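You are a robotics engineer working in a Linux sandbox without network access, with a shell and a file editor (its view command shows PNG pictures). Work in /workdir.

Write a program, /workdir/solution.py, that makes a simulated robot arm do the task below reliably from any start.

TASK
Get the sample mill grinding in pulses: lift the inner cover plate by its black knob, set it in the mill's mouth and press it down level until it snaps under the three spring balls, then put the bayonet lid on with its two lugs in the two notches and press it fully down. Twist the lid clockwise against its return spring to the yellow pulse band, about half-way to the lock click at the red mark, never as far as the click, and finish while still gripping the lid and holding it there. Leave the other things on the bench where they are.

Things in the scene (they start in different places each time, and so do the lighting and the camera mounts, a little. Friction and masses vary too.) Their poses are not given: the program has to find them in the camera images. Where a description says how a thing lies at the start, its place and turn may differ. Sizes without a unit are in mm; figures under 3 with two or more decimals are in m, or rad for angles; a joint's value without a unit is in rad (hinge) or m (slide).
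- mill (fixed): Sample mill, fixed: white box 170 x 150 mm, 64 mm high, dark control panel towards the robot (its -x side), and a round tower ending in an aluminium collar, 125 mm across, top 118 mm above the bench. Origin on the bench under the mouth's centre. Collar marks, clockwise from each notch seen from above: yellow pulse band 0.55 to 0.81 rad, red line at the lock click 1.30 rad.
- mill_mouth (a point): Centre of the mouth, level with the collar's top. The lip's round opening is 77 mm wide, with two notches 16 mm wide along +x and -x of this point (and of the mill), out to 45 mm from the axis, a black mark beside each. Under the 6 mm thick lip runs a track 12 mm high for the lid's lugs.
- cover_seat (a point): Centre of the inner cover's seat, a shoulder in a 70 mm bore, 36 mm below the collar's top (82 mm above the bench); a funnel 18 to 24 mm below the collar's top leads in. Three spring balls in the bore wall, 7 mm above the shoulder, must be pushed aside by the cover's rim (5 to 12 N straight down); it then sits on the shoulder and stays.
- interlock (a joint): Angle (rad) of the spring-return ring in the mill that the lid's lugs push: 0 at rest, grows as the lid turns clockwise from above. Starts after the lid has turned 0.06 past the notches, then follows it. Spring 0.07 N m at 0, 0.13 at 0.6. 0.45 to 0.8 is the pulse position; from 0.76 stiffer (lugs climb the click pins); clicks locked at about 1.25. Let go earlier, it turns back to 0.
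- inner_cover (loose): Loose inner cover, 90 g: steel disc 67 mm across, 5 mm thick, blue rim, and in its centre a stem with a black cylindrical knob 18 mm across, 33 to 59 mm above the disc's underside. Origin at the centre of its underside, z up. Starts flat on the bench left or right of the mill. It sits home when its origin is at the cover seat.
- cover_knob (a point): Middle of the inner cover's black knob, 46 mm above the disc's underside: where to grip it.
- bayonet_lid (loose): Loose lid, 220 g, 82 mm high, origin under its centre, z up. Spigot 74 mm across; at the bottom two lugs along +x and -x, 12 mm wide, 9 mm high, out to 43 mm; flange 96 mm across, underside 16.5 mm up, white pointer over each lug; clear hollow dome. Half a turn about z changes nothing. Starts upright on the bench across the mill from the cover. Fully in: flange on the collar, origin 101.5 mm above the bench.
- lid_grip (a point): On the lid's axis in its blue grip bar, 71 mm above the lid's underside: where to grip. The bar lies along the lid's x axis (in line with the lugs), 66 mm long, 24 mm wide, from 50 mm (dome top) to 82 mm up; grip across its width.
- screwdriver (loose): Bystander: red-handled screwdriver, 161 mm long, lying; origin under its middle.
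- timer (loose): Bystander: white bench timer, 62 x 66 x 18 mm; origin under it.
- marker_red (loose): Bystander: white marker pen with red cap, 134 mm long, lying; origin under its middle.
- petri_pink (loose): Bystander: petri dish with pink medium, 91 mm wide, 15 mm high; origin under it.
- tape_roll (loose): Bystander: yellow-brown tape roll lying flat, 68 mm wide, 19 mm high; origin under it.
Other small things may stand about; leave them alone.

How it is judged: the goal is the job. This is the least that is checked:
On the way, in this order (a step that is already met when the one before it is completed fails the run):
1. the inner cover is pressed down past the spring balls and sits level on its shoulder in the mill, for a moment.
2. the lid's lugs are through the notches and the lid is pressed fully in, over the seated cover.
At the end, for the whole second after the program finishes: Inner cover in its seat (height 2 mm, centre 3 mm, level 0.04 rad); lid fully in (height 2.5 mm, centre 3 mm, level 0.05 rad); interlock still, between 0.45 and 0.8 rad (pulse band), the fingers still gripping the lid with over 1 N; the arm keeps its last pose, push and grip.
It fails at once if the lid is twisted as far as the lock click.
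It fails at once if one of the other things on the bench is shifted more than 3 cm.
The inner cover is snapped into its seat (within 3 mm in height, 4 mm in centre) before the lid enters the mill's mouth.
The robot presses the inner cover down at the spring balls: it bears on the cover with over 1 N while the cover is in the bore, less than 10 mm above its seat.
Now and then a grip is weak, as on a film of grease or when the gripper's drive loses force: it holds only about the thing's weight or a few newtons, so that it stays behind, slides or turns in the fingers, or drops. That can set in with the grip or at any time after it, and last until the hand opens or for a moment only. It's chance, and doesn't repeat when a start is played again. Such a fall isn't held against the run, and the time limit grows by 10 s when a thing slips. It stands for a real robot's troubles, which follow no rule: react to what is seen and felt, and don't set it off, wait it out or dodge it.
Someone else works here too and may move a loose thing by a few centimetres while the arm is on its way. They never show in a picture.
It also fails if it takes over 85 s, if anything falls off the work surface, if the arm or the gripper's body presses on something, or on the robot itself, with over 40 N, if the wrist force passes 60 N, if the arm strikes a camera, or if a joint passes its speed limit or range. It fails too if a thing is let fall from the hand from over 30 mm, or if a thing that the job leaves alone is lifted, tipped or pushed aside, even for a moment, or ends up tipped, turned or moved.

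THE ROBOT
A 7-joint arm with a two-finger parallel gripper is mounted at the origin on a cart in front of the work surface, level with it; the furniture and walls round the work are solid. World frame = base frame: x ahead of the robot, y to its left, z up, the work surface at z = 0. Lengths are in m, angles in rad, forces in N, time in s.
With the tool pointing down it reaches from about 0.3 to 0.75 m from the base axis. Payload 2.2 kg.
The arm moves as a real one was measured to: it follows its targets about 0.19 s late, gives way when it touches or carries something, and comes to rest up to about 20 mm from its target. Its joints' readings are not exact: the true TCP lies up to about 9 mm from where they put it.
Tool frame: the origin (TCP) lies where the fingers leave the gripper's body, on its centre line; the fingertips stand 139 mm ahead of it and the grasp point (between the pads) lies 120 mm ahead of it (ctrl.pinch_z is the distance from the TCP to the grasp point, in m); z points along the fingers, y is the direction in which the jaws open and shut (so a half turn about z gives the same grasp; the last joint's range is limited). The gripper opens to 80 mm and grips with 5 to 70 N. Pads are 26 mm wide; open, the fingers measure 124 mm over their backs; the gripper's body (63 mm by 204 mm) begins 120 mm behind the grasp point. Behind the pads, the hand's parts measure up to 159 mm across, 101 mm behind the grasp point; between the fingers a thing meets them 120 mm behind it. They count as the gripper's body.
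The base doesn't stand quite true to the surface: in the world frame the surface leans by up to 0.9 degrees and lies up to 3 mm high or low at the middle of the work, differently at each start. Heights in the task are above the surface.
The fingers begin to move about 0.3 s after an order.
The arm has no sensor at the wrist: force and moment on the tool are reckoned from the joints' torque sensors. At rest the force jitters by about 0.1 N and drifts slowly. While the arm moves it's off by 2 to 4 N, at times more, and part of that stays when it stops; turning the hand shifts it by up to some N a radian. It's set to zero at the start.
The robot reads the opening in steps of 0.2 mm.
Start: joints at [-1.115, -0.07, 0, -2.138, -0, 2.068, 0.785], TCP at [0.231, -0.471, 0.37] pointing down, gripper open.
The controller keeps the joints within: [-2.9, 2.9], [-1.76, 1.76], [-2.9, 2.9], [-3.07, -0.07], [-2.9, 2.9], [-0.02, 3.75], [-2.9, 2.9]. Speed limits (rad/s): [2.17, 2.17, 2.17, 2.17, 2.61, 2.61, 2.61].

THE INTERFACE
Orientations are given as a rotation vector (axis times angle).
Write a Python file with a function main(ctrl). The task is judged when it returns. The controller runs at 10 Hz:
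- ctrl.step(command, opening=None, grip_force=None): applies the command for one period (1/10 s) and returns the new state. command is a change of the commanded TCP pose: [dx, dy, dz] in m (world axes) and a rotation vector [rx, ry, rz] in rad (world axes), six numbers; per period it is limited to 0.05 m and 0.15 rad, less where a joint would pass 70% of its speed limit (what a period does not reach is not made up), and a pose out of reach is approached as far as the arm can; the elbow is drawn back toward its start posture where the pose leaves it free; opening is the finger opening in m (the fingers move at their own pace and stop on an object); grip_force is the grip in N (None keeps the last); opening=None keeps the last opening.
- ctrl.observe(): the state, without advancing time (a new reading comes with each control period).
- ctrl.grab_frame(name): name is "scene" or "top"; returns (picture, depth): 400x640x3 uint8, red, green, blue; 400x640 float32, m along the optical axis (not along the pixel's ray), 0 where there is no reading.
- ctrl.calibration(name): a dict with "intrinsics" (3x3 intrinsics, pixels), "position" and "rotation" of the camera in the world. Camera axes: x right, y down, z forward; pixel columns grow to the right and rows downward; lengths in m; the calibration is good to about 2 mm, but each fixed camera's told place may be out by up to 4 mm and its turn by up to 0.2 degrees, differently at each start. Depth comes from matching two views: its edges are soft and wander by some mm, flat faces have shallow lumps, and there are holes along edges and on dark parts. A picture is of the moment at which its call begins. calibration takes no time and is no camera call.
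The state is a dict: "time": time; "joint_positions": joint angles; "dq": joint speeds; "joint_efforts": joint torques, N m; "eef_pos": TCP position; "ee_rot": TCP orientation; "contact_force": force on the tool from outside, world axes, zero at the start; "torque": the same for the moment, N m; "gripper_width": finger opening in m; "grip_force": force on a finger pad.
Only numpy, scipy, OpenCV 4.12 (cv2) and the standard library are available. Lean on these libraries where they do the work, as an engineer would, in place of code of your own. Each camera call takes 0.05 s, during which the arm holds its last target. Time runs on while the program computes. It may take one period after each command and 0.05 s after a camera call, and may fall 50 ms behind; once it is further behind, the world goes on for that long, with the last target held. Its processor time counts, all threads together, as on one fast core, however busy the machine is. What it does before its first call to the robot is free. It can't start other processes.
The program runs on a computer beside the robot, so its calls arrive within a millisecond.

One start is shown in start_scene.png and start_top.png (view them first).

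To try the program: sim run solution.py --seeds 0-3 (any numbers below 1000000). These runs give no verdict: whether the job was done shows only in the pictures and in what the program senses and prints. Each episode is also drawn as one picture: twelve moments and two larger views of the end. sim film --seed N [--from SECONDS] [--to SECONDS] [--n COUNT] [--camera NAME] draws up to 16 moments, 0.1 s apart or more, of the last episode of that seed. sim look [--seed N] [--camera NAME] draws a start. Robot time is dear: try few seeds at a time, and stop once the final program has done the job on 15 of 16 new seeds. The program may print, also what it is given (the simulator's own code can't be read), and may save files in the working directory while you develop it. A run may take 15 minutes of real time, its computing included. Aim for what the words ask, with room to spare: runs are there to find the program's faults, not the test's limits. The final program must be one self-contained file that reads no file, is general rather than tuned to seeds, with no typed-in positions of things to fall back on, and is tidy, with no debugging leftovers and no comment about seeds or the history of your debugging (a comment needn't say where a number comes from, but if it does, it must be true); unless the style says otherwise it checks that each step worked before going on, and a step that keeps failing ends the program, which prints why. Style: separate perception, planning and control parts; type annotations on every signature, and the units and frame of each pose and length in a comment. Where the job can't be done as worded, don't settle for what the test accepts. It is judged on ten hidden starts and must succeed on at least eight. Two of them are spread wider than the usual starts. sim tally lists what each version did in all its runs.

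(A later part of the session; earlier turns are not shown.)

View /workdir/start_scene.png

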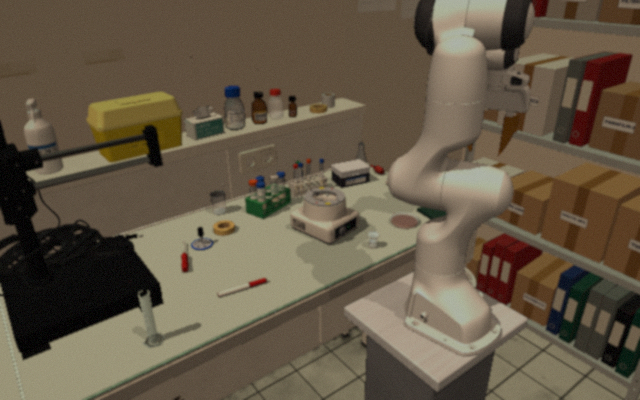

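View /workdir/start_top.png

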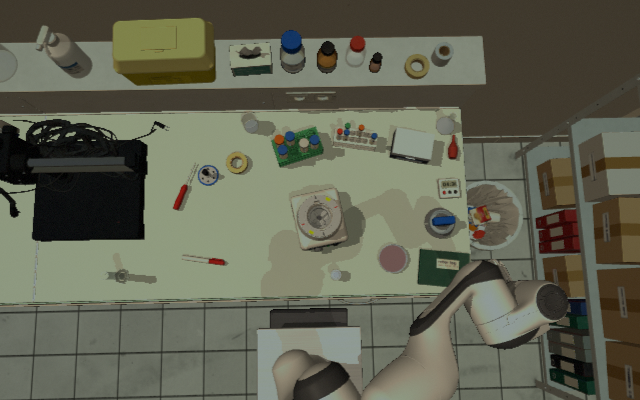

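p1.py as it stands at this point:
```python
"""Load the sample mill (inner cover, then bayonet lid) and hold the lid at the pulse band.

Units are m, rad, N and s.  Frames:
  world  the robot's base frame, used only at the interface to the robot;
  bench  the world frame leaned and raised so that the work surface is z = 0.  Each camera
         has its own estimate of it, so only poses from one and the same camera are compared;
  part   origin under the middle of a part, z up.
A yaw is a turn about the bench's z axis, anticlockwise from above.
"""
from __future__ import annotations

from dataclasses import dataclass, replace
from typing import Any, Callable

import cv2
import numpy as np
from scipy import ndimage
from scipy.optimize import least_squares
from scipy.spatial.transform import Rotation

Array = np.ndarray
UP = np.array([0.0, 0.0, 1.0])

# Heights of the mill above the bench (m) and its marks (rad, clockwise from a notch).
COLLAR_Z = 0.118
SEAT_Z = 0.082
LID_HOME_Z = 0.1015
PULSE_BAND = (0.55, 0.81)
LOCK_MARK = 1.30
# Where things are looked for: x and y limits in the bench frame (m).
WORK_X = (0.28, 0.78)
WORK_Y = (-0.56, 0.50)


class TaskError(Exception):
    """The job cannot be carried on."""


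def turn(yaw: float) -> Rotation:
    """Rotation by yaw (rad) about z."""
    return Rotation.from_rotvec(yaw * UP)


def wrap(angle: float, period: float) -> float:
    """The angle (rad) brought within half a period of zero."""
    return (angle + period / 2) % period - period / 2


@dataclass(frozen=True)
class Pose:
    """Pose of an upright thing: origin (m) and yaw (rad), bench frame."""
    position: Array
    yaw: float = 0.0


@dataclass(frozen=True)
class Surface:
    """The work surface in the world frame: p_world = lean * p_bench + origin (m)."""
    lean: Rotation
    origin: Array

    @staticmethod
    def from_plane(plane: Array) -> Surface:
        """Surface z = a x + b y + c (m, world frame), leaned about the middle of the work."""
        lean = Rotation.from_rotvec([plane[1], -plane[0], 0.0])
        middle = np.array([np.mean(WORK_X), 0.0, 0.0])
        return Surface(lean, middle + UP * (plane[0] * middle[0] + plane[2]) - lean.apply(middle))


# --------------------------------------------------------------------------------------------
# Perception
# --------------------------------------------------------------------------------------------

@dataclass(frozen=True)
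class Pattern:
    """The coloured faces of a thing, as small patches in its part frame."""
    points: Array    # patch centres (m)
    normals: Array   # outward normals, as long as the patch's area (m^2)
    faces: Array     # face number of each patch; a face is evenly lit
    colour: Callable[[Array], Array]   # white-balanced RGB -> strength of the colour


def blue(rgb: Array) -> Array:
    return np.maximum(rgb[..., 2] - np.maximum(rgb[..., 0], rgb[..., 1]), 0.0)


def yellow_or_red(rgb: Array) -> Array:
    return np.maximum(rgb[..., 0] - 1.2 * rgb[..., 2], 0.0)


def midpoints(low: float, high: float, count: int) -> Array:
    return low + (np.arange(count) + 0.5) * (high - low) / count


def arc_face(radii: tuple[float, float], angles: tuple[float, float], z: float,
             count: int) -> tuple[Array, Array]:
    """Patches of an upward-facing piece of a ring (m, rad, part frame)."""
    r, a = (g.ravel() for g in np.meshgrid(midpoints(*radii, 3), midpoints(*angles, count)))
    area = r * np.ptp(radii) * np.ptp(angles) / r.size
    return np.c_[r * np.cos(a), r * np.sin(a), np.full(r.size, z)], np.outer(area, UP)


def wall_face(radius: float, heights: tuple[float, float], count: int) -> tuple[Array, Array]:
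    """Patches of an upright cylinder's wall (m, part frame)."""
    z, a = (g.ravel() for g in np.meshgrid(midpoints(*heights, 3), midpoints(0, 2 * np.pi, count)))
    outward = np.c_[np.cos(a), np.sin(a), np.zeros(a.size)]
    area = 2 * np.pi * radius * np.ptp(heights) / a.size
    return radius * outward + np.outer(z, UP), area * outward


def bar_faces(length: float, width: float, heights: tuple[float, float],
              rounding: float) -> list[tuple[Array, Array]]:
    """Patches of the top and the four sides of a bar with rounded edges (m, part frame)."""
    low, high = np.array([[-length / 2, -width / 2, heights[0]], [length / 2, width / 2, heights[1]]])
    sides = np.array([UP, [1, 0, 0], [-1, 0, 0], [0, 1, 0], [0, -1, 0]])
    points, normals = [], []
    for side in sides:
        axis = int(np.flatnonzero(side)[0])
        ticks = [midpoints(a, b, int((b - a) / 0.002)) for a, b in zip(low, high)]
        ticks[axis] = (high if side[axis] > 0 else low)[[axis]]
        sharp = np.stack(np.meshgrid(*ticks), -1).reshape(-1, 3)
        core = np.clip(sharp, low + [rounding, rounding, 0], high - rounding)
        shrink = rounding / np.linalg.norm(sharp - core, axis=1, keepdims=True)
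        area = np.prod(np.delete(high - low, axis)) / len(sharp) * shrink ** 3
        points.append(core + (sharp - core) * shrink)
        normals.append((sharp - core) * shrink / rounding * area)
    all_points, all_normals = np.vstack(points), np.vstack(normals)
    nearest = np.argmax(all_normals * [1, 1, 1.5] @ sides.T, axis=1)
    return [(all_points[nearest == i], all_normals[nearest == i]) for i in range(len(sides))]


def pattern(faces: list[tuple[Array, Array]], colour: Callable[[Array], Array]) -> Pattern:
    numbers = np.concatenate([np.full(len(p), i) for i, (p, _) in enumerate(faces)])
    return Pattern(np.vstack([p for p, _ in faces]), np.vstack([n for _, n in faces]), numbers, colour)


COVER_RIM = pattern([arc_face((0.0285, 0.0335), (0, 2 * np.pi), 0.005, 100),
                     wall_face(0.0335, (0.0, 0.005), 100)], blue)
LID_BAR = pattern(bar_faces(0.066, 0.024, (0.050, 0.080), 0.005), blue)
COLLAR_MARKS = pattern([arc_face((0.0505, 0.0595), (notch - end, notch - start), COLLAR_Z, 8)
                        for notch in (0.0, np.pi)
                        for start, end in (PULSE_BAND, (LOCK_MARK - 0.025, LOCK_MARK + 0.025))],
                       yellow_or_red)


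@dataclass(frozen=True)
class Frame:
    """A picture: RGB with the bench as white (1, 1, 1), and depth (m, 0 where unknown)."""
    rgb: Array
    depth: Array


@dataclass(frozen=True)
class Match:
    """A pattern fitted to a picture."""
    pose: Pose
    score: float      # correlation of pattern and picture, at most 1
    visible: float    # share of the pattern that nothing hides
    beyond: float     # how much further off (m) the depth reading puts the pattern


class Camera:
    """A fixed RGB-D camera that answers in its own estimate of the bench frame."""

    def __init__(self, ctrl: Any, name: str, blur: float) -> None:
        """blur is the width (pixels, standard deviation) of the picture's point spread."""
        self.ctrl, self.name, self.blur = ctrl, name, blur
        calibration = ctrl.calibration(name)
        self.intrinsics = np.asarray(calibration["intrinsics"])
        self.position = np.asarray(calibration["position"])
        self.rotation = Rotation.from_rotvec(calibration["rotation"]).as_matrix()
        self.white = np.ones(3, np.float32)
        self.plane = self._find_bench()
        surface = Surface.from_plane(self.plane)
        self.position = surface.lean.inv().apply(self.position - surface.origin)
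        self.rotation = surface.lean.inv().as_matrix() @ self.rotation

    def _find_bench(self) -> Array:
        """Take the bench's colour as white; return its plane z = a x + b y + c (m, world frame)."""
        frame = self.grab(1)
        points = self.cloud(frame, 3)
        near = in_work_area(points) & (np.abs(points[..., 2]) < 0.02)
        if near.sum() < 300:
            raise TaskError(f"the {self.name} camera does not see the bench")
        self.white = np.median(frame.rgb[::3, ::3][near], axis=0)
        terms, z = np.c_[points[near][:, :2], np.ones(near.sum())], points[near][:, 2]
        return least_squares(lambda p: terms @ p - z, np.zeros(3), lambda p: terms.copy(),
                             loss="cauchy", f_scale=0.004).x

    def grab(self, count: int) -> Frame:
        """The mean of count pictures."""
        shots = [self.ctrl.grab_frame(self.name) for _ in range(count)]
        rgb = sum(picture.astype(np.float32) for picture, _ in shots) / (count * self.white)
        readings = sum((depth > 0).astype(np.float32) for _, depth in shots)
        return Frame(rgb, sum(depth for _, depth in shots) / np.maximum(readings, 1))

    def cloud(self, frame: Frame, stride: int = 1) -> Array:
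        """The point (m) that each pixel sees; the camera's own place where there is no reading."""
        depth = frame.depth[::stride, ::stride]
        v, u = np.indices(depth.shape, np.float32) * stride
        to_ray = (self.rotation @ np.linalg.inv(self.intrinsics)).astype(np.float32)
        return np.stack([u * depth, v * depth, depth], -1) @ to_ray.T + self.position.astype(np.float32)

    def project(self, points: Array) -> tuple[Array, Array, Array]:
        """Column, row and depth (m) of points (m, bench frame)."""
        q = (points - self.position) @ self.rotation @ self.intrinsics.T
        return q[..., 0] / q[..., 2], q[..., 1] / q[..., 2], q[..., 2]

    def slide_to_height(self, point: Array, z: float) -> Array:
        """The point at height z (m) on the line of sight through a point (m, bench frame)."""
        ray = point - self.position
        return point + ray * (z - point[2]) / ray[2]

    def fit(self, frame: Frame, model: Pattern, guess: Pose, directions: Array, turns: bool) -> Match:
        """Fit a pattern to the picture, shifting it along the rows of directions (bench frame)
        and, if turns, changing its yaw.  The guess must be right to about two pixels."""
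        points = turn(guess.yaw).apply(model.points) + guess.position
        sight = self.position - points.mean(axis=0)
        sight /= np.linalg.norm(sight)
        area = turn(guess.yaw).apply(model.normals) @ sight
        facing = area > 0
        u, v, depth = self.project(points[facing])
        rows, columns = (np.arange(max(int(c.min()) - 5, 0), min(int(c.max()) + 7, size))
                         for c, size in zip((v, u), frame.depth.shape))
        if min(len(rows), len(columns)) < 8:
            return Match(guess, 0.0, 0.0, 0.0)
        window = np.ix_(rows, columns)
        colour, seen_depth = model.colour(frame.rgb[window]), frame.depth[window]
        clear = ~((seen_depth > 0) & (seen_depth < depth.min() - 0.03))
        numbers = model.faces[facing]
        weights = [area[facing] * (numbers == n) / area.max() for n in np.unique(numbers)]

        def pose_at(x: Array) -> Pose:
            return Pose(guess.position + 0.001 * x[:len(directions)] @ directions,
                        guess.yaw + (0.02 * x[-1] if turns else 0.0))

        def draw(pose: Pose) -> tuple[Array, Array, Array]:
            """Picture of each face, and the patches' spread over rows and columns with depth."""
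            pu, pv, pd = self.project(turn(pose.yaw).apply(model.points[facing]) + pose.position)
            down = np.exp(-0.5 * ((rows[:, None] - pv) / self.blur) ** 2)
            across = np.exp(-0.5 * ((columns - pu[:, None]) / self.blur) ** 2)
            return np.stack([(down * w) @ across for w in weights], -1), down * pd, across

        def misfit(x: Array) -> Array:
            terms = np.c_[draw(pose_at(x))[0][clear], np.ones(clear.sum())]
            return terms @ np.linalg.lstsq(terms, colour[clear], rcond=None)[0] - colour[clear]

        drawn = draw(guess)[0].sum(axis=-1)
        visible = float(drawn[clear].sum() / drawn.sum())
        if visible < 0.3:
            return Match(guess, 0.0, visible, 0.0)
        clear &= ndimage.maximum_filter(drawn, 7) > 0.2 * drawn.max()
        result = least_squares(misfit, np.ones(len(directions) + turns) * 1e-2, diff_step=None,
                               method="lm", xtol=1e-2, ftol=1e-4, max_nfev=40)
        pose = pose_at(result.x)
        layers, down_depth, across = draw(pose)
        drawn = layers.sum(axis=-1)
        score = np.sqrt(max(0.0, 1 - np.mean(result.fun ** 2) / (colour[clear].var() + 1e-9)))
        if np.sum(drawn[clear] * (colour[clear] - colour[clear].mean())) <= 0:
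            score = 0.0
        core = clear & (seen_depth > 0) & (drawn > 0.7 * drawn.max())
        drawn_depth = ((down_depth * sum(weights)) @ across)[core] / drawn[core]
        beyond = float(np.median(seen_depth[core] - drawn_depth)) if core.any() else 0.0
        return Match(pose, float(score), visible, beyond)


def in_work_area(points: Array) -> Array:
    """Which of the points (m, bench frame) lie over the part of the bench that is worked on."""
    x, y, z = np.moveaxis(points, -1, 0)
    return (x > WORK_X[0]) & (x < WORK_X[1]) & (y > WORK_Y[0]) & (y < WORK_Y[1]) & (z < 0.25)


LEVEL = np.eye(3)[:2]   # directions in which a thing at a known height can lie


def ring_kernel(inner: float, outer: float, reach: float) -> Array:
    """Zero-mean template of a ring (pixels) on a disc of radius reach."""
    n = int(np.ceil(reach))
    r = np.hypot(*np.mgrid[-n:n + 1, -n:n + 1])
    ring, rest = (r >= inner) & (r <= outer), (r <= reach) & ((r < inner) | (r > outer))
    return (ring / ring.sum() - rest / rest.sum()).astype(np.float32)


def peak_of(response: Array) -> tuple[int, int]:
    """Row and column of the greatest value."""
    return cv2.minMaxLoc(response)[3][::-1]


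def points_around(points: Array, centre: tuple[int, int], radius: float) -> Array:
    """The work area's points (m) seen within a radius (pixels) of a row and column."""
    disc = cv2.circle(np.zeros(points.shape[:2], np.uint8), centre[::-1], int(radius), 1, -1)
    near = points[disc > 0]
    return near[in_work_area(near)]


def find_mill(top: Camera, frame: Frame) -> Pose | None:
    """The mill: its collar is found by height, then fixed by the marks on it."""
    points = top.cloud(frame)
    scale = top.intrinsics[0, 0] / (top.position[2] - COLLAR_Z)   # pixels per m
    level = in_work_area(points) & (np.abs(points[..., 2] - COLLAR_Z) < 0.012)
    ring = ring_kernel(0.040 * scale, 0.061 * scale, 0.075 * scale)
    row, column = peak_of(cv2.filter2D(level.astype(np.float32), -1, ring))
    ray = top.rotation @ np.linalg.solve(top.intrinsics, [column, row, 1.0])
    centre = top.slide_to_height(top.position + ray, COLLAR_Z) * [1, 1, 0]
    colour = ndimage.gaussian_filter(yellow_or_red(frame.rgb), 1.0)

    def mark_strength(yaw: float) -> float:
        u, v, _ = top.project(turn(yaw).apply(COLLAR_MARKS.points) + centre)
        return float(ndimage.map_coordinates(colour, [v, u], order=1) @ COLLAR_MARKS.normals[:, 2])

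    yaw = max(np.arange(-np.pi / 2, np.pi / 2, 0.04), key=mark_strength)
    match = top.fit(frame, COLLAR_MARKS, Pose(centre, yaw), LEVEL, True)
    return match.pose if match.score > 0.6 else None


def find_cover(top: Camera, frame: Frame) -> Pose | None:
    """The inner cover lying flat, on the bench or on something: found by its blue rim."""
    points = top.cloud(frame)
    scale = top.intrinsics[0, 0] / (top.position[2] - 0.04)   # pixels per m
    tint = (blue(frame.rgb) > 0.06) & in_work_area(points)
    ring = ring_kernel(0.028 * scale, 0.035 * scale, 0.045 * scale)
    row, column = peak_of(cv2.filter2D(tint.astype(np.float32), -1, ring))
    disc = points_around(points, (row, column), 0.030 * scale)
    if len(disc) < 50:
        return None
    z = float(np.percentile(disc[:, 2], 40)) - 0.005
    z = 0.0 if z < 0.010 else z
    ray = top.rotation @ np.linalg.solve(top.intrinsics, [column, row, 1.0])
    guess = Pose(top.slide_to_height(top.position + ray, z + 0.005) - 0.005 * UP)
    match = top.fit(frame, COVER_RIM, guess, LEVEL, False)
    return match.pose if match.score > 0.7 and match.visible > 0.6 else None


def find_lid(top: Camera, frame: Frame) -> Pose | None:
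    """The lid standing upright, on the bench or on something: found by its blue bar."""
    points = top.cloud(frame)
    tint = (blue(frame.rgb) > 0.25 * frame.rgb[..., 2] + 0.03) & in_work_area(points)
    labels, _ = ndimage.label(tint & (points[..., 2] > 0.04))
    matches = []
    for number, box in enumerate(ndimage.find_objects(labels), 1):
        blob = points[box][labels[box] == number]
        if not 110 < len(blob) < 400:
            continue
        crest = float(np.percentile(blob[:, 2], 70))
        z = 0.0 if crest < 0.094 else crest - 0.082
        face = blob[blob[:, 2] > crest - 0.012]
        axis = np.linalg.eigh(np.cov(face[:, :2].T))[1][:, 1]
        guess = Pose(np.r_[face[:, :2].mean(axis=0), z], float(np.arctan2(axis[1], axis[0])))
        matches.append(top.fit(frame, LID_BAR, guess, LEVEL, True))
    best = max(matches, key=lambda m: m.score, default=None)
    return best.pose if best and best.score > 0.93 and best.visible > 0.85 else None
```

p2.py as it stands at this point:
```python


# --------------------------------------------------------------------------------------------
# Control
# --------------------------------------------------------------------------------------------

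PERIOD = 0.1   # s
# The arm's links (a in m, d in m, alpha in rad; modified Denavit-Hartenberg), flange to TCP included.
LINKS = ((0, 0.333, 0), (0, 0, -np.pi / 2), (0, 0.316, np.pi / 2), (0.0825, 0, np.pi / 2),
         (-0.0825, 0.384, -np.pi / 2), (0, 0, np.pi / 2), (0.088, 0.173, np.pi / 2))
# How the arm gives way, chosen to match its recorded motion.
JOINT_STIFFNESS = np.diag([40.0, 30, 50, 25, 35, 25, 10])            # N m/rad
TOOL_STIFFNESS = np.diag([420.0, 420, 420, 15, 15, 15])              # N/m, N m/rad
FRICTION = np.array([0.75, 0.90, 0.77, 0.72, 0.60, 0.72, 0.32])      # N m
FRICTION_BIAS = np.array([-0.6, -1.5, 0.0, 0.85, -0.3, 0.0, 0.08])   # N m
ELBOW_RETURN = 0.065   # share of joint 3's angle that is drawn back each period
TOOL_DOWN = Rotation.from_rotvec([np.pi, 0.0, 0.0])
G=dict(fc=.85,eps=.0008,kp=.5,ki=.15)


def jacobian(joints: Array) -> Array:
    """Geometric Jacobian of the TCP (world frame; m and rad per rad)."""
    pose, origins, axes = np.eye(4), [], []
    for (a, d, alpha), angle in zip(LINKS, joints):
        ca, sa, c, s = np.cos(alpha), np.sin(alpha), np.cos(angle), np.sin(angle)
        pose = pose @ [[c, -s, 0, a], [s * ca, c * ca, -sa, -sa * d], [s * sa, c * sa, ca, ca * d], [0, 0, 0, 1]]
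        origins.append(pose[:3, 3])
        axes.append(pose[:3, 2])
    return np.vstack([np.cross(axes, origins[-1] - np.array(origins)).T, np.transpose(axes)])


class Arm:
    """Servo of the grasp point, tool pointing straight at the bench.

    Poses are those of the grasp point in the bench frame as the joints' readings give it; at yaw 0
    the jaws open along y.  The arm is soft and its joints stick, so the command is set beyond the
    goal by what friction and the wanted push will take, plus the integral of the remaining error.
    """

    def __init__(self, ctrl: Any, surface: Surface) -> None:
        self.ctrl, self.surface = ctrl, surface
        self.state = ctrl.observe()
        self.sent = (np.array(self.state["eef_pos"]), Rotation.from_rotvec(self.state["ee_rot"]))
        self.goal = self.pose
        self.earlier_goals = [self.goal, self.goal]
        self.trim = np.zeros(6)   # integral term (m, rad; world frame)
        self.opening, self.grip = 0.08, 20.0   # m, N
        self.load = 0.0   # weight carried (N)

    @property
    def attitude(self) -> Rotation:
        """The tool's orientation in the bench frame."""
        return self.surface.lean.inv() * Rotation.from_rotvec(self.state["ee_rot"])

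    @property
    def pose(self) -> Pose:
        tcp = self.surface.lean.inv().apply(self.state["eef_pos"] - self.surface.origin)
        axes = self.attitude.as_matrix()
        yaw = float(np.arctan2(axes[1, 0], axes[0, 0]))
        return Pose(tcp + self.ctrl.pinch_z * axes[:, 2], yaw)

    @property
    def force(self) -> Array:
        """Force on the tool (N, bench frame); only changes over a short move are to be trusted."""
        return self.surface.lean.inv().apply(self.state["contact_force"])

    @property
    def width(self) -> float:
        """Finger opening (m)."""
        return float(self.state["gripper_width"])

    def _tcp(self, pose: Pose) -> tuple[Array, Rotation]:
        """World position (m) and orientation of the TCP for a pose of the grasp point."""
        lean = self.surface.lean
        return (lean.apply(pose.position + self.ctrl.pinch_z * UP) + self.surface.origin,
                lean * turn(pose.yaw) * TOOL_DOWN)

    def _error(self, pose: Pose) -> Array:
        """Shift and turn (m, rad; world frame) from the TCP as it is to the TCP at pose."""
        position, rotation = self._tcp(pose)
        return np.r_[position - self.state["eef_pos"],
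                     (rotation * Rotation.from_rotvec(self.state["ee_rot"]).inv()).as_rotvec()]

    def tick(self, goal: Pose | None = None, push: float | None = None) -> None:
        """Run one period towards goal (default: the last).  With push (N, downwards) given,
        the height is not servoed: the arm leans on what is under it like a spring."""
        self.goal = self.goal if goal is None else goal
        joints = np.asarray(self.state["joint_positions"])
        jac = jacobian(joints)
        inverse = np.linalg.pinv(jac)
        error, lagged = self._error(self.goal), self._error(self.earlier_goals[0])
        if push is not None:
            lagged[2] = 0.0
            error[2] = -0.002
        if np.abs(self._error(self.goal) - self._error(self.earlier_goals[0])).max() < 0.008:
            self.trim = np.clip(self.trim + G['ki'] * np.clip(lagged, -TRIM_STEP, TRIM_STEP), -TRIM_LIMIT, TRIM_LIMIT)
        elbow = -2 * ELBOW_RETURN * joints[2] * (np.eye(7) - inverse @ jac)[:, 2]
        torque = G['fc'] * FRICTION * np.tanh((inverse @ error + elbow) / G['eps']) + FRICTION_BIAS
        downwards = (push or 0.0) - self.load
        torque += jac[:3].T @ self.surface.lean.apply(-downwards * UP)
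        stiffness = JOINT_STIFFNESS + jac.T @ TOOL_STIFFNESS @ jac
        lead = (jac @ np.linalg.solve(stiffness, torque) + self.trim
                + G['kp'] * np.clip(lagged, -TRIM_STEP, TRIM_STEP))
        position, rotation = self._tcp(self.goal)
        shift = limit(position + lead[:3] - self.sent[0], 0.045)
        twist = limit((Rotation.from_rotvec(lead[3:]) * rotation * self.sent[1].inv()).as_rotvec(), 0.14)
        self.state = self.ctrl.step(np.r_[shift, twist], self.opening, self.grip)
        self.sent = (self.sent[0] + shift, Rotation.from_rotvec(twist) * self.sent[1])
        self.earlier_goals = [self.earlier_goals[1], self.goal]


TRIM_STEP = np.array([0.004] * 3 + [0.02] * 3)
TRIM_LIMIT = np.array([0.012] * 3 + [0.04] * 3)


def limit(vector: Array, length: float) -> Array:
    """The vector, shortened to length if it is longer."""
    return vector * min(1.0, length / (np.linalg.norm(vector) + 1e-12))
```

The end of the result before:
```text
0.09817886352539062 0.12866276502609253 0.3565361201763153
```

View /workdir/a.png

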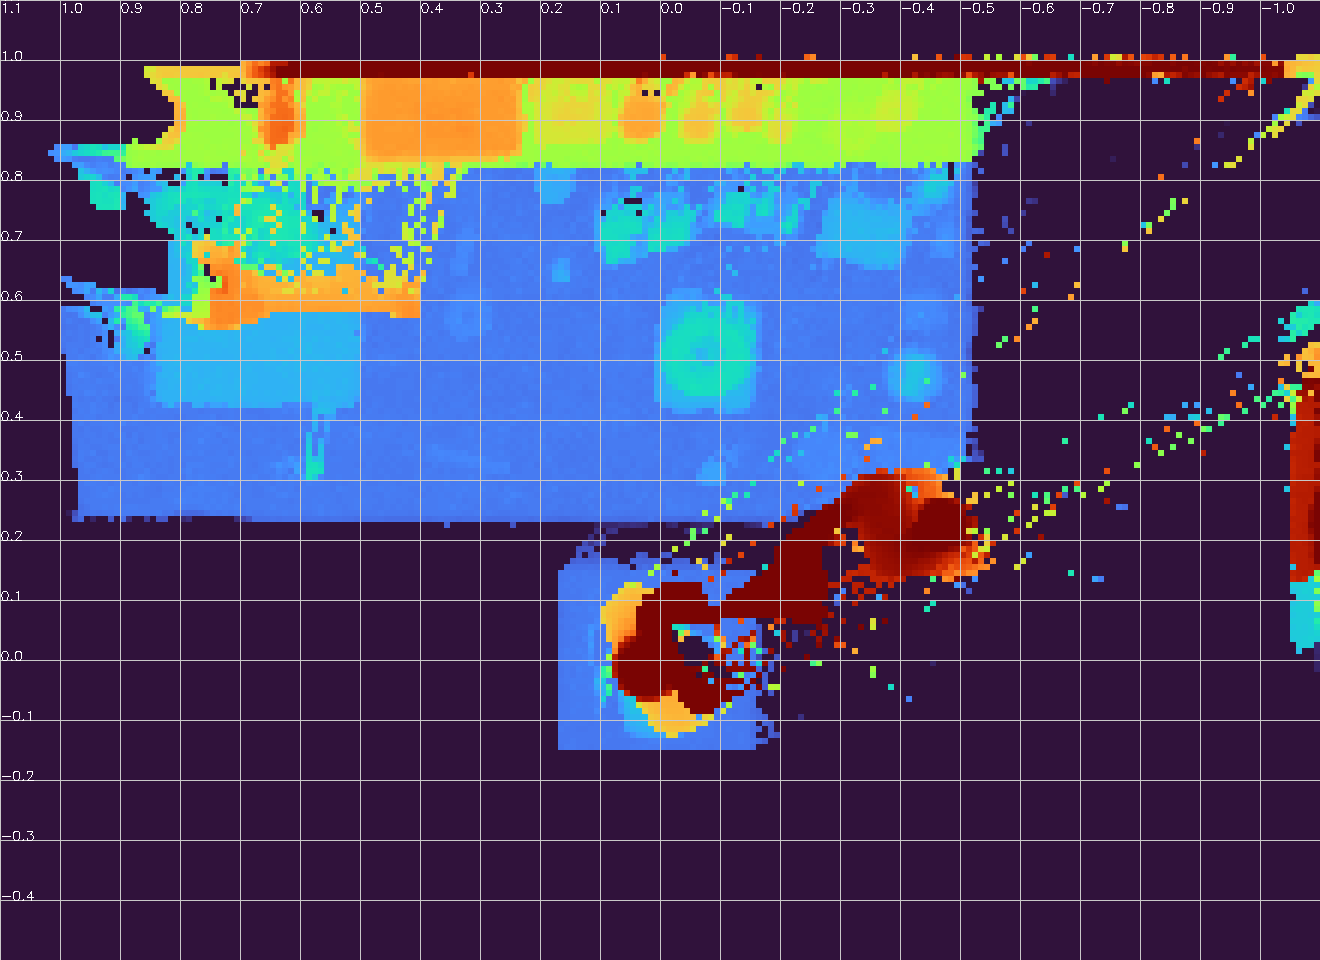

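```bash
cd /workdir; python3 - <<'E'
s=open('p1.py').read()
s=s.replace('''    def fit(self, frame''','''    def across(self, point: Array) -> Array:
        """Level unit vector square to the line of sight to a point (bench frame)."""
        side = np.cross(UP, point - self.position)
        return side / np.linalg.norm(side)

    def seek(self, frame: Frame, model: Pattern, guess: Pose, reach: float) -> Pose:
        """The guess, shifted by up to reach (m) across the view and in height onto the most colour."""
        facing = turn(guess.yaw).apply(model.normals) @ (self.position - guess.position) > 0
        points = turn(guess.yaw).apply(model.points[facing][::3]) + guess.position
        steps = np.arange(-reach, reach + 0.001, 0.002)
        shifts = np.array([a * self.across(guess.position) + b * UP for a in steps for b in steps])
        u, v, _ = self.project(points + shifts[:, None])
        strength = ndimage.map_coordinates(model.colour(frame.rgb), [v, u], order=1).mean(axis=1)
        return replace(guess, position=guess.position + shifts[np.argmax(strength)])

    def fit(self, frame''')
s=s.replace('''        numbers = model.faces''','''        if model.colour is blue:
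            clear &= ~ndimage.binary_dilation(finger_coloured(frame.rgb[window]))
        numbers = model.faces''')
s=s.replace('''def midpoints(''','''def black(rgb: Array) -> Array:
    return np.maximum(0.3 - rgb.mean(axis=-1), 0.0)


def finger_coloured(rgb: Array) -> Array:
    return rgb[..., 0] > 1.5 * rgb[..., 2] + 0.02


def midpoints(''')
s=s.replace('''LID_BAR =''','''COVER_KNOB = pattern([arc_face((0.0, 0.009), (0, 2 * np.pi), 0.059, 24),
                      wall_face(0.009, (0.033, 0.059), 24)], black)
LID_BAR =''')
s=s.replace('''    z, a = (g.ravel() for g in np.meshgrid(midpoints(*heights, 3), midpoints(0, 2 * np.pi, count)))''','''    levels = midpoints(*heights, int(np.ceil(np.ptp(heights) / 0.002)))
    z, a = (g.ravel() for g in np.meshgrid(levels, midpoints(0, 2 * np.pi, count)))''')
open('p1.py','w').write(s)
s=open('p2.py').read()
a=s.index('    def tick(');
s=s[:a]+'''    def tick(self, goal: Pose | None = None, push: float | None = None, yielding: bool = False) -> None:
        """Run one period towards goal (default: the last one).

        With push (N, downwards) given, the height is not corrected: the arm leans on what is under
        it.  If yielding, neither is the sideways position, so that a bore can guide the hand.
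        """
        self.goal = self.goal if goal is None else goal
        error, late_error = self._error(self.goal), self._error(self.earlier_goals[0])
        slow = np.abs(error - late_error).max() < 0.008
        if push is not None:
            late_error[2] = 0.0
        if yielding:
            error[:2] = late_error[:2] = 0.0
        late_error = np.clip(late_error, -ERROR_CAP, ERROR_CAP)
        if slow:
            self.trim = np.clip(self.trim + 0.2 * late_error, -TRIM_CAP, TRIM_CAP)
        lead = self._give(error, (push or 0.0) - self.load) + self.trim + 0.6 * late_error
        position, rotation = self._tcp(self.goal)
        shift = limit(position + lead[:3] - self.sent[0], 0.045)
        twist = limit((Rotation.from_rotvec(lead[3:]) * rotation * self.sent[1].inv()).as_rotvec(), 0.14)
        self._send(shift, twist)

    def _give(self, error: Array, push: float) -> Array:
        """How far (m, rad; world frame) the TCP stays behind its command while it moves
        along error (m, rad) and pushes down with push (N)."""
        joints = np.asarray(self.state["joint_positions"])
        jac = jacobian(joints)
        inverse = np.linalg.pinv(jac)
        elbow = -2 * ELBOW_RETURN * joints[2] * (np.eye(7) - inverse @ jac)[:, 2]
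        torque = (0.9 * FRICTION * np.tanh((inverse @ error + elbow) / 0.0005) + FRICTION_BIAS
                  + jac[:3].T @ self.surface.lean.apply(-push * UP))
        return jac @ np.linalg.solve(JOINT_STIFFNESS + jac.T @ TOOL_STIFFNESS @ jac, torque)

    def _send(self, shift: Array, twist: Array) -> None:
        """Change the commanded TCP pose (m, rad; world frame) and run one period."""
        self.state = self.ctrl.step(np.r_[shift, twist], self.opening, self.grip)
        self.sent = (self.sent[0] + shift, Rotation.from_rotvec(twist) * self.sent[1])
        self.earlier_goals = [self.earlier_goals[1], self.goal]
        if self.held_width is not None and self.width < 0.6 * self.held_width:
            raise Mishap("it has slipped out of the fingers")

    def rest(self, periods: int) -> None:
        """Leave the command as it is."""
        for _ in range(periods):
            self._send(np.zeros(3), np.zeros(3))

    def follow(self, path: list[Pose]) -> None:
        """Move through poses, one per period; stop at a collision."""
        forces = [self.force]
        for pose in path:
            self.tick(pose)
            forces.append(self.force)
            if np.linalg.norm(forces[-1] - forces[max(0, len(forces) - 5)]) > 16.0:
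                self.goal = self.pose
                raise Mishap("the hand has run into something")

    def settle(self, tolerance: float, patience: int = 12) -> None:
        """Wait, for at most patience periods, until the hand is within tolerance (m) of its goal."""
        good = 0
        for _ in range(patience):
            self.tick()
            error = self._error(self.goal)
            at_tips = error[:3] + np.cross(error[3:], -0.17 * UP)
            close = np.linalg.norm(at_tips) < tolerance and np.linalg.norm(error[3:]) < 8 * tolerance
            good = good + 1 if close else 0
            if good == 2:
                return

    def move(self, goal: Pose, speed: float = 0.15) -> None:
        """Move in a straight line at a mean speed (m/s)."""
        self.follow(straight_path(self.goal, goal, speed))

    def lower(self, floor: float, force: float, speed: float, yielding: bool = False) -> bool:
        """Go straight down at speed (m/s) to height floor (m), or until the hand stands still against
        force (N).  Returns whether it met that force; the hand is left leaning on what it met."""
        free = self.force[2]
        ramp = self.pose.position[2]
        heights = [ramp]
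        while heights[-1] > floor and heights[-1] - ramp < 0.008 + 1.5 * force / SPRING:
            resistance = self.force[2] - free
            still = len(heights) > 2 and heights[-3] - heights[-1] < 0.25 * speed * 2 * PERIOD
            if resistance > force and still:
                return True
            if resistance < force:
                ramp -= speed * PERIOD
            elif len(heights) % 2:
                ramp -= 0.0002
            here = self.pose.position
            place = self.goal.position[:2]
            if yielding:
                place = here[:2] + limit(place - here[:2], 0.001)
            z = max(ramp, here[2] - 0.002)
            self.tick(replace(self.goal, position=np.r_[place, z]), SPRING * (z - ramp), yielding)
            heights.append(self.pose.position[2])
        return heights[-1] > floor

    def relax(self) -> None:
        """Take the goal to where the hand is, so that it stops pushing."""
        self.goal = replace(self.goal, position=self.pose.position)
        for _ in range(2):
            self.tick(push=1.0, yielding=True)

    def set_fingers(self, opening: float, grip: float) -> None:
        """Open or close the fingers (m) with a grip (N), and wait until they have stopped."""
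        self.opening, self.grip, self.held_width = opening, grip, None
        widths = []
        for _ in range(25):
            self.tick(push=0.0, yielding=True)
            widths.append(self.width)
            if abs(widths[-1] - opening) < 0.002 or (len(widths) > 5 and np.ptp(widths[-3:]) < 0.0003):
                return
'''
s=s.replace("G=dict(fc=.85,eps=.0008,kp=.5,ki=.15)\n",'''SPRING = 800.0   # N/m, the arm's stiffness straight down
ERROR_CAP = np.array([0.004] * 3 + [0.02] * 3)   # m, rad: most error that is fed back
TRIM_CAP = np.array([0.012] * 3 + [0.04] * 3)    # m, rad: largest integral term
''')
s=s.replace("        self.load = 0.0   # weight carried (N)\n","        self.load = 0.0   # weight carried (N)\n        self.held_width: float | None = None   # width (m) of what must stay between the fingers\n")
open('p2.py','w').write(s)
s=open('p1.py').read()
s=s.replace('''def turn(yaw''','''class Mishap(Exception):
    """A step has not worked; it may be tried again."""


def limit(vector: Array, length: float) -> Array:
    """The vector, shortened to length if it is longer."""
    return vector * min(1.0, length / (np.linalg.norm(vector) + 1e-12))


def turn(yaw''',1)
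s=s.replace('''    yaw: float = 0.0

''','''    yaw: float = 0.0

    def at_height(self, z: float) -> Pose:
        return Pose(np.r_[self.position[:2], z], self.yaw)

    def shifted(self, shift: Array) -> Pose:
        return Pose(self.position + shift, self.yaw)

''',1)
open('p1.py','w').write(s)
E
cat > p15.py <<'E'


# --------------------------------------------------------------------------------------------
# Planning
# --------------------------------------------------------------------------------------------

TIP = 0.019          # the fingertips stand this far below the grasp point (m)
TRAVEL_SPEED = 0.28  # m/s
TURN_SPEED = 1.0     # rad/s


@dataclass(frozen=True)
class Part:
    """A loose part and how to handle it.  Heights (m) are above its underside."""
    name: str
    pattern: Pattern
    find: Callable[[Camera, Frame], Pose | None]
    round: bool          # whether its yaw is of no account
    height: float
    grip_height: float
    grip_width: float    # m
    opening: float       # of the fingers going down over it (m)
    weight: float        # N


COVER = Part("inner cover", COVER_RIM, find_cover, True, 0.059, 0.046, 0.018, 0.050, 0.9)
LID = Part("lid", LID_BAR, find_lid, False, 0.082, 0.074, 0.024, 0.070, 2.2)


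def straight_path(start: Pose, end: Pose, speed: float) -> list[Pose]:
    """One pose per period along a line, starting and stopping gently; speed is the mean (m/s)."""
    shift, swing = end.position - start.position, end.yaw - start.yaw
    duration = max(np.linalg.norm(shift) / speed, 1.5 * abs(swing) / TURN_SPEED, 0.3)
    shares = np.linspace(0, 1, int(np.ceil(duration / PERIOD)) + 1)[1:]
    return [Pose(start.position + s * shift, start.yaw + s * swing) for s in shares ** 2 * (3 - 2 * shares)]


def travel_path(start: Pose, end: Pose, cruise: float, mill: Pose) -> list[Pose]:
    """One pose per period: up to the height cruise (m), across, and down, with rounded corners.
    Well away from the mill the climb slants inwards, away from the things round the work."""
    def corner(pose: Pose, other: Pose) -> Pose:
        room = max(0.0, np.linalg.norm((pose.position - mill.position)[:2]) - 0.24)
        slant = limit((other.position - pose.position) * [0.3, 0.3, 0], min(room, 0.04))
        return pose.shifted(slant).at_height(max(cruise, pose.position[2]))

    corners = [start, corner(start, end), corner(end, start), end]
    knots = np.array([np.r_[c.position, c.yaw] for c in corners])
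    legs = np.diff(knots, axis=0)
    durations = np.maximum(np.linalg.norm(legs[:, :3] * [1, 1, 1.6], axis=1) / TRAVEL_SPEED,
                           np.abs(legs[:, 3]) / TURN_SPEED)
    times = np.r_[0.0, np.cumsum(durations + 1e-6)]
    clock = np.arange(-0.2, times[-1] + 0.3, PERIOD)
    samples = np.transpose([np.interp(clock, times, column) for column in knots.T])
    samples = ndimage.gaussian_filter1d(samples, 1.3, axis=0, mode="nearest")
    return [Pose(row[:3], row[3]) for row in samples] + [end]


def grasp_yaw(part: Part, pose: Pose, mill: Pose) -> float:
    """Yaw of the hand (rad) that grips the part with little turning to come and the wrist in range."""
    if part.round:
        return mill.yaw
    easiest = (mill.yaw + np.arctan2(pose.position[1], pose.position[0])) / 2 + 0.2
    return easiest + wrap(pose.yaw - easiest, np.pi)


def poses_aside(pose: Pose, z: float) -> list[Pose]:
    """Poses at height z (m), nearest first, in which the arm no longer hides pose from above.
    They lie to the right of it, as the forearm bulges to the left."""
    bearing = np.arctan2(pose.position[1], pose.position[0])
    radius = min(np.linalg.norm(pose.position[:2]), 0.62)
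    first = bearing - (0.33 if bearing < -0.3 else 0.55)
    return [Pose(np.array([radius * np.cos(b), radius * np.sin(b), z]), max(b, -0.6))
            for b in (first, min(first - 0.25, -1.0))]


def search_path(centre: Pose, reach: Array, speed: float) -> list[Pose]:
    """One pose per period: sweeps along centre's x axis, out to reach (m, x and y), at speed (m/s)."""
    corners = [(0.0, 0.0), (reach[0] / 2, 0.0), (-reach[0], 0.0), (reach[0], 0.0)]
    side = 1.0
    for offset in np.arange(0.0016, reach[1] + 1e-6, 0.0016):
        for y in (offset, -offset):
            corners += [(side * reach[0], y), (-side * reach[0], y)]
            side = -side
    knots = np.array(corners)
    lengths = np.r_[0.0, np.cumsum(np.linalg.norm(np.diff(knots, axis=0), axis=1))]
    steps = np.arange(0.0, lengths[-1], speed * PERIOD)
    shifts = np.c_[np.interp(steps, lengths, knots[:, 0]), np.interp(steps, lengths, knots[:, 1]), 0 * steps]
    return [centre.shifted(shift) for shift in turn(centre.yaw).apply(shifts)]
E
sed -i '/^PERIOD = /d' p2.py; sed -i 's/^UP = .*/&\nPERIOD = 0.1   # of the controller (s)/' p1.py
cat > p3.py <<'E'


# --------------------------------------------------------------------------------------------
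# The job
# --------------------------------------------------------------------------------------------

GRIP = 50.0          # N
EMPTY_CRUISE = 0.19  # height of the grasp point (m) at which the empty hand clears everything
HOVER = 0.014        # of a part's underside over the collar (m)


class Job:
    def __init__(self, ctrl: Any) -> None:
        self.top, self.scene = Camera(ctrl, "top", 0.6), Camera(ctrl, "scene", 1.0)
        self.arm = Arm(ctrl, Surface.from_plane((self.top.plane + self.scene.plane) / 2))
        frame = self.top.grab(2)
        self.mill = find_mill(self.top, frame)
        self.places = {part.name: part.find(self.top, frame) for part in (COVER, LID)}
        side = self.scene.grab(5)
        match = self.scene.fit(side, COLLAR_MARKS, self.scene.seek(side, COLLAR_MARKS, self.mill, 0.012), LEVEL, True)
        collar = self.scene.slide_to_height(match.pose.position + COLLAR_Z * UP, COLLAR_Z)
        match = self.scene.fit(side, COLLAR_MARKS, Pose(collar * [1, 1, 0], self.mill.yaw), LEVEL, False)
        self.mill_aside = match.pose
        self.offset = np.zeros(3)
        D('mill', self.mill, match, self.places)

    def travel(self, goal, cruise=EMPTY_CRUISE):
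        self.arm.follow(travel_path(self.arm.goal, goal, cruise, self.mill))

    def pick(self, part):
        arm = self.arm
        place = self.places[part.name]
        arm.opening = part.opening
        for _ in range(2):
            above = Pose(place.position + self.offset + (part.height + TIP + 0.025) * UP, grasp_yaw(part, place, self.mill))
            self.travel(above)
            if _: break
            arm.settle(0.003, 4)
            expected = place.shifted(self.mill_aside.position - self.mill.position)
            match = self.scene.fit(self.scene.grab(2), part.pattern, expected, LEVEL, not part.round)
            D('hover', match.score, match.visible, match.pose.position - expected.position, match.pose.yaw - expected.yaw)
            if match.score > 0.8 and match.visible > 0.5 and np.linalg.norm(match.pose.position - expected.position) < 0.007:
                break
            self.travel(poses_aside(place, EMPTY_CRUISE)[0])
            arm.rest(2)
            new = part.find(self.top, self.top.grab(1))
            D('aside', new, place)
            place = new
        arm.settle(0.002, 5)
        if part is COVER:
            hit = arm.lower(place.position[2], 3.0, 0.04)
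            self.offset[2] = arm.pose.position[2] - TIP - 0.005 - place.position[2]
            D('touch', hit, self.offset)
            arm.relax()
            arm.move(above.at_height(place.position[2] + self.offset[2] + part.grip_height), 0.06)
        else:
            hit = arm.lower(place.position[2] + self.offset[2] + part.grip_height + .006, 4.0, 0.05)
            arm.goal = above.at_height(place.position[2] + self.offset[2] + part.grip_height)
        arm.settle(0.0015, 6)
        arm.set_fingers(0.0, GRIP)
        D('grip', arm.width, arm.state['grip_force'], arm.pose, arm.goal)
        arm.held_width, arm.load = part.grip_width, part.weight
        self.below = arm.pose.position[2] - self.offset[2] - place.position[2]
        self.picked = arm.pose

    def look(self, part, z):
        frame = self.scene.grab(3)
        guess = self.scene.seek(frame, part.pattern, Pose(self.mill_aside.position + z * UP, self.mill.yaw), 0.014)
        m = self.scene.fit(frame, part.pattern, guess, np.array([self.scene.across(guess.position), UP]), False)
        ray = m.pose.position - self.scene.position
        by_depth = m.pose.position + ray / np.linalg.norm(ray) * m.beyond - self.mill_aside.position
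        mid = part.pattern.points.mean(0)
        by_height = self.scene.slide_to_height(m.pose.position + mid, z + mid[2]) - mid - self.mill_aside.position
        D('look', part.name, m.score, m.visible, 'z', z, 'depth', by_depth, 'height', by_height, 'hand', self.arm.pose.position, 'axis: depth', self.arm.pose.position - by_depth, 'height', self.arm.pose.position - by_height)
        return by_depth, by_height

    def height(self):
        return self.arm.pose.position[2] - self.offset[2] - self.below

    def probe(self):
        arm = self.arm; c = arm.pose; mid = c.position.copy()
        for axis in turn(self.mill.yaw).as_matrix().T[:2]:
            ends = []
            for sg in (1, -1):
                t = arm.trim.copy()
                for i in range(9): arm.tick(Pose(c.position + sg * axis * .003, arm.goal.yaw), 8.0)
                ends.append((arm.pose.position + arm.attitude.apply([0, 0, self.below]) - c.position) @ axis); arm.trim = t
            mid += axis * np.mean(ends); D('probe', np.array(ends))
        D('TRUE', mid)
        for i in range(6): arm.tick(Pose(mid, arm.goal.yaw), 5.0)

    def run(self):
        arm = self.arm
        self.pick(COVER)
        mouth = self.mill.shifted(self.offset)
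        z = COLLAR_Z + self.offset[2] + self.below
        self.travel(mouth.at_height(z + HOVER), z + 0.03)
        arm.settle(0.0015)
        d, h = self.look(COVER, self.height())
        arm.move(Pose(arm.pose.position - (0.6 * d + 0.4 * h) * [1, 1, 0], self.mill.yaw), 0.04)
        arm.settle(0.001)
        self.look(COVER, self.height())
        hit = arm.lower(z - 0.008, 4.0, 0.025)
        D('lip', hit, self.height())
        hit = arm.lower(z - 0.043, 18.0, 0.025, True)
        D('seat', hit, self.height(), arm.pose)
        self.offset[2] += self.height() - SEAT_Z
        arm.relax()
        D('relaxed', arm.pose)
        seat = arm.pose
        self.probe()
        arm.load = 0
        arm.set_fingers(0.036, 20.0)
        self.offset[:2] = (seat.position - self.mill.position)[:2]
        arm.move(arm.goal.at_height(EMPTY_CRUISE))
        arm.rest(2)
        frame = self.scene.grab(3)
        guess = self.mill_aside.at_height(SEAT_Z)
        m = self.scene.fit(frame, COVER_KNOB, guess.shifted(0.003 * UP), np.array([self.scene.across(guess.position), UP]), False)
        D('knob', m.score, m.visible, m.pose.position - guess.position)
        self.pick(LID)
        mouth = self.mill.shifted(self.offset)
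        z = COLLAR_Z + self.offset[2] + self.below
        self.travel(mouth.at_height(z + 0.03), z + 0.04)
        arm.settle(0.001)
        d, h = self.look(LID, self.height())
        axis = turn(self.mill.yaw).as_matrix()[:, 0]
        arm.move(arm.goal.shifted(-axis * ((0.5 * d + 0.5 * h) @ axis)).at_height(z + .008), 0.04)
        arm.settle(0.0007)
        self.look(LID, self.height())
        hit = arm.lower(z - 0.007, 4.0, 0.02)
        D('lip', hit, self.height(), arm.pose)
        if hit:
            self.offset[2] += self.height() - COLLAR_Z
            self.look(LID, COLLAR_Z)
            top = arm.pose.position[2]
            for i, pose in enumerate(search_path(arm.goal.at_height(top), np.array([0.005, 0.0033]), 0.008)):
                arm.tick(pose, 6.0)
                if arm.pose.position[2] < top - 0.002:
                    D('dropped', i, arm.pose)
                    break
            else:
                raise TaskError('no')
        hit = arm.lower(z - 0.024, 10.0, 0.02, True)
        D('home', hit, self.height(), arm.pose)
        self.look(LID, LID_HOME_Z)
        self.probe()
        for pose in straight_path(arm.goal, replace(arm.goal, yaw=self.mill.yaw - 0.68), 0.1):
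            arm.tick(pose, 6.0, True)
        for _ in range(6): arm.tick(None, 6.0, True)
        arm.rest(5)
        m = self.scene.fit(self.scene.grab(3), LID_BAR, Pose(self.mill_aside.position + LID_HOME_Z * UP, self.mill.yaw - .68), np.array([self.scene.across(guess.position), UP]), True)
        D('end', arm.width, arm.pose, m.score, m.visible, m.pose.yaw - self.mill.yaw, m.pose.position - self.mill_aside.position)


def main(ctrl: Any) -> None:
    Job(ctrl).run()
E
cat > devtail.py <<'E'

import pickle
_LOG=[];_FR=[];_EV=[];_T=[0]
def _f(x):
    if isinstance(x,np.ndarray): return '['+' '.join('%.1f'%(v*1e3) for v in x)+']'
    if isinstance(x,Pose): return _f(x.position)+'@%.3f'%x.yaw
    if isinstance(x,Match): return 'M(%s s%.2f v%.2f b%.1f)'%(_f(x.pose),x.score,x.visible,x.beyond*1e3)
    if isinstance(x,dict): return ' '.join(_f(v) for v in x.values())
    if isinstance(x,(float,np.floating)): return '%.4f'%x
    return str(x)
def D(*a):
    print('%.1f'%_T[0],*map(_f,a));_EV.append((_T[0],a[0]))
_send0=Arm._send
def _send(s,*a):
    try:_send0(s,*a)
    finally:
        _T[0]=s.state['time'];_LOG.append((dict(s.state),s.goal.position,s.goal.yaw,s.pose.position,s.pose.yaw,s.trim.copy(),s.attitude.as_matrix()))
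Arm._send=_send
_grab0=Camera.grab
def _grab(s,n):
    f=_grab0(s,n);_FR.append((_T[0],s.name,f.rgb,f.depth));return f
Camera.grab=_grab
_main0=main
def main(ctrl):
    cal={n:ctrl.calibration(n) for n in('top','scene')}
    try:_main0(ctrl)
    finally:
        name='data/r%04d.pkl'%(int(abs(cal['top']['position'][0])*1e6)%10000);print(name,'end time',ctrl.observe()['time'])
        pickle.dump((cal,_LOG,_FR,_EV),open(name,'wb'))
E
cat p1.py p15.py p2.py p3.py devtail.py > dev.py; sim run dev.py --seeds 0-1
```

```text
seed 0: ran (44.88 s, 0.17 s of it while the program computed)
  peaks (forces smoothed over 0.04 s; joint_speed as a share of its limit): {'wrist_N': 20.59, 'joint_speed': 0.34}
  printed:
    0.0 mill [517.0 -84.9 0.0]@-0.342 M([512.3 -89.7 0.0]@-0.342 s0.95 v1.00 b55.4) [494.3 -216.4 0.0]@0.000 [484.4 261.4 0.0]@1.273
    3.5 hover 0.9025 0.8126 [-0.0 0.7 0.0] 0.0000
    6.2 touch True [0.0 0.0 5.4]
    8.3 grip 0.0146 50.0000 [494.3 -216.7 51.4]@-0.343 [494.3 -216.4 51.4]@-0.342
    11.2 look inner cover 0.9085 0.9958 z 0.1309 depth [8.9 -5.3 129.5] height [6.4 -3.3 130.9] hand [517.7 -84.6 182.4] axis: depth [508.7 -79.3 52.9] height [511.3 -81.3 51.4]
    12.9 look inner cover 0.9109 0.9922 z 0.1307 depth [2.3 -0.5 129.8] height [0.6 0.8 130.7] hand [510.4 -79.8 182.2] axis: depth [508.2 -79.3 52.4] height [509.8 -80.6 51.4]
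    14.1 lip False 0.1091
    16.1 seat True 0.0811 [512.3 -82.0 132.6]@-0.342
    16.4 relaxed [512.8 -82.2 133.1]@-0.342
    18.1 probe [0.9 -0.4]
    19.9 probe [1.2 -1.0]
    19.9 TRUE [513.1 -82.2 133.1]
    21.8 knob 0.7380 1.0000 [-0.2 -0.2 1.8]
    24.9 hover 0.9240 0.9954 [-0.6 2.9 0.0] -0.0888
    28.2 grip 0.0219 49.9349 [481.7 263.3 79.7]@1.273 [480.1 264.1 78.5]@1.273
    32.6 look lid 0.9411 0.9429 z 0.1477 depth [-3.1 7.9 149.7] height [0.2 5.4 147.7] hand [512.7 -81.1 227.4] axis: depth [515.7 -89.0 77.7] height [512.5 -86.5 79.7]
    34.5 look lid 0.9413 0.9656 z 0.1253 depth [0.7 5.8 127.2] height [4.4 2.9 125.3] hand [515.3 -83.4 204.9] axis: depth [514.6 -89.1 77.7] height [511.0 -86.3 79.7]
    35.7 lip False 0.1083 [515.9 -84.0 188.0]@-0.344
    36.8 home True 0.1015 [516.1 -83.3 181.1]@-0.341
    36.8 look lid 0.9467 0.9483 z 0.1015 depth [0.8 5.8 103.1] height [3.6 3.6 101.5] hand [516.1 -83.3 181.1] axis: depth [515.2 -89.1 78.0] height [512.4 -86.9 79.6]
    38.8 probe [2.2 -0.3]
    40.5 probe [0.8 -1.8]
    40.5 TRUE [516.8 -84.1 181.1]
    43.4 end 0.0219 [517.6 -83.5 181.5]@-1.024 0.9319 0.6594 -0.8930 [-5.1 -6.5 104.5]
    data/r0352.pkl end time 43.5
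seed 1: ran (47.5 s, 0.15 s of it while the program computed)
  peaks (forces smoothed over 0.04 s; joint_speed as a share of its limit): {'wrist_N': 20.55, 'joint_speed': 0.34}
  printed:
    0.0 mill [503.2 -28.8 0.0]@0.314 M([511.6 -34.8 0.0]@0.314 s0.97 v1.00 b12.5) [577.9 -355.2 0.0]@0.000 [558.2 210.7 0.0]@-3.057
    3.6 hover 0.9337 1.0000 [-1.7 0.7 0.0] 0.0000
    5.8 touch True [0.0 0.0 29.3]
    8.0 grip 0.0134 49.9989 [577.2 -355.4 75.4]@0.314 [577.9 -355.2 75.3]@0.314
    11.9 look inner cover 0.9201 1.0000 z 0.1316 depth [7.4 1.9 127.7] height [0.6 7.0 131.6] hand [503.4 -28.3 207.1] axis: depth [496.0 -30.2 79.4] height [502.9 -35.3 75.4]
    13.6 look inner cover 0.9226 1.0000 z 0.1316 depth [1.0 -1.1 128.8] height [-3.7 2.4 131.6] hand [498.0 -31.7 207.0] axis: depth [497.1 -30.6 78.2] height [501.7 -34.1 75.4]
    14.8 lip False 0.1092
    17.0 seat True 0.0796 [504.5 -35.6 155.1]@0.314
    17.2 relaxed [505.0 -35.6 155.8]@0.314
    19.0 probe [0.6 -0.8]
    20.8 probe [1.0 -1.3]
    20.8 TRUE [505.0 -35.8 155.8]
    22.5 knob 0.8510 1.0000 [-0.7 -0.9 2.7]
    24.8 hover 0.9393 0.9789 [-0.2 2.4 0.0] -0.0922
    28.2 grip 0.0209 49.9687 [559.4 204.7 102.1]@0.085 [560.0 203.8 101.0]@0.085
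    31.9 look lid 0.9461 0.8561 z 0.1475 depth [1.4 2.5 149.7] height [5.9 -0.9 147.5] hand [505.2 -34.8 249.5] axis: depth [503.8 -37.3 99.8] height [499.4 -33.9 102.1]
    33.8 look lid 0.9493 0.8522 z 0.1254 depth [-4.4 2.3 128.7] height [1.3 -2.1 125.4] hand [501.0 -36.9 227.5] axis: depth [505.4 -39.1 98.8] height [499.6 -34.8 102.1]
    34.9 lip True 0.1169 [501.5 -36.6 218.9]@0.314
    34.9 look lid 0.9446 0.8627 z 0.1180 depth [-4.5 2.1 120.4] height [-0.6 -0.9 118.0] hand [501.5 -36.6 218.9] axis: depth [506.0 -38.8 98.6] height [502.1 -35.7 100.9]
    38.0 dropped 29 [505.7 -34.2 216.9]@0.316
    39.4 home True 0.1019 [506.5 -34.2 202.8]@0.316
    39.4 look lid 0.9472 0.8619 z 0.1015 depth [2.2 4.7 103.1] height [5.1 2.5 101.5] hand [506.5 -34.2 202.8] axis: depth [504.3 -38.9 99.7] height [501.4 -36.8 101.3]
    41.4 probe [0.3 0.1]
    43.2 probe [0.7 -1.7]
    43.2 TRUE [506.9 -34.6 202.8]
    46.0 end 0.0209 [507.0 -32.9 202.9]@-0.366 0.9572 0.8521 -0.8079 [-0.1 -0.1 104.2]
    data/r1916.pkl end time 46.125
seed 0 drawn, picture: /workdir/pics/film_14_0.png
seed 1 drawn, picture: /workdir/pics/film_14_1.png
2 run
```

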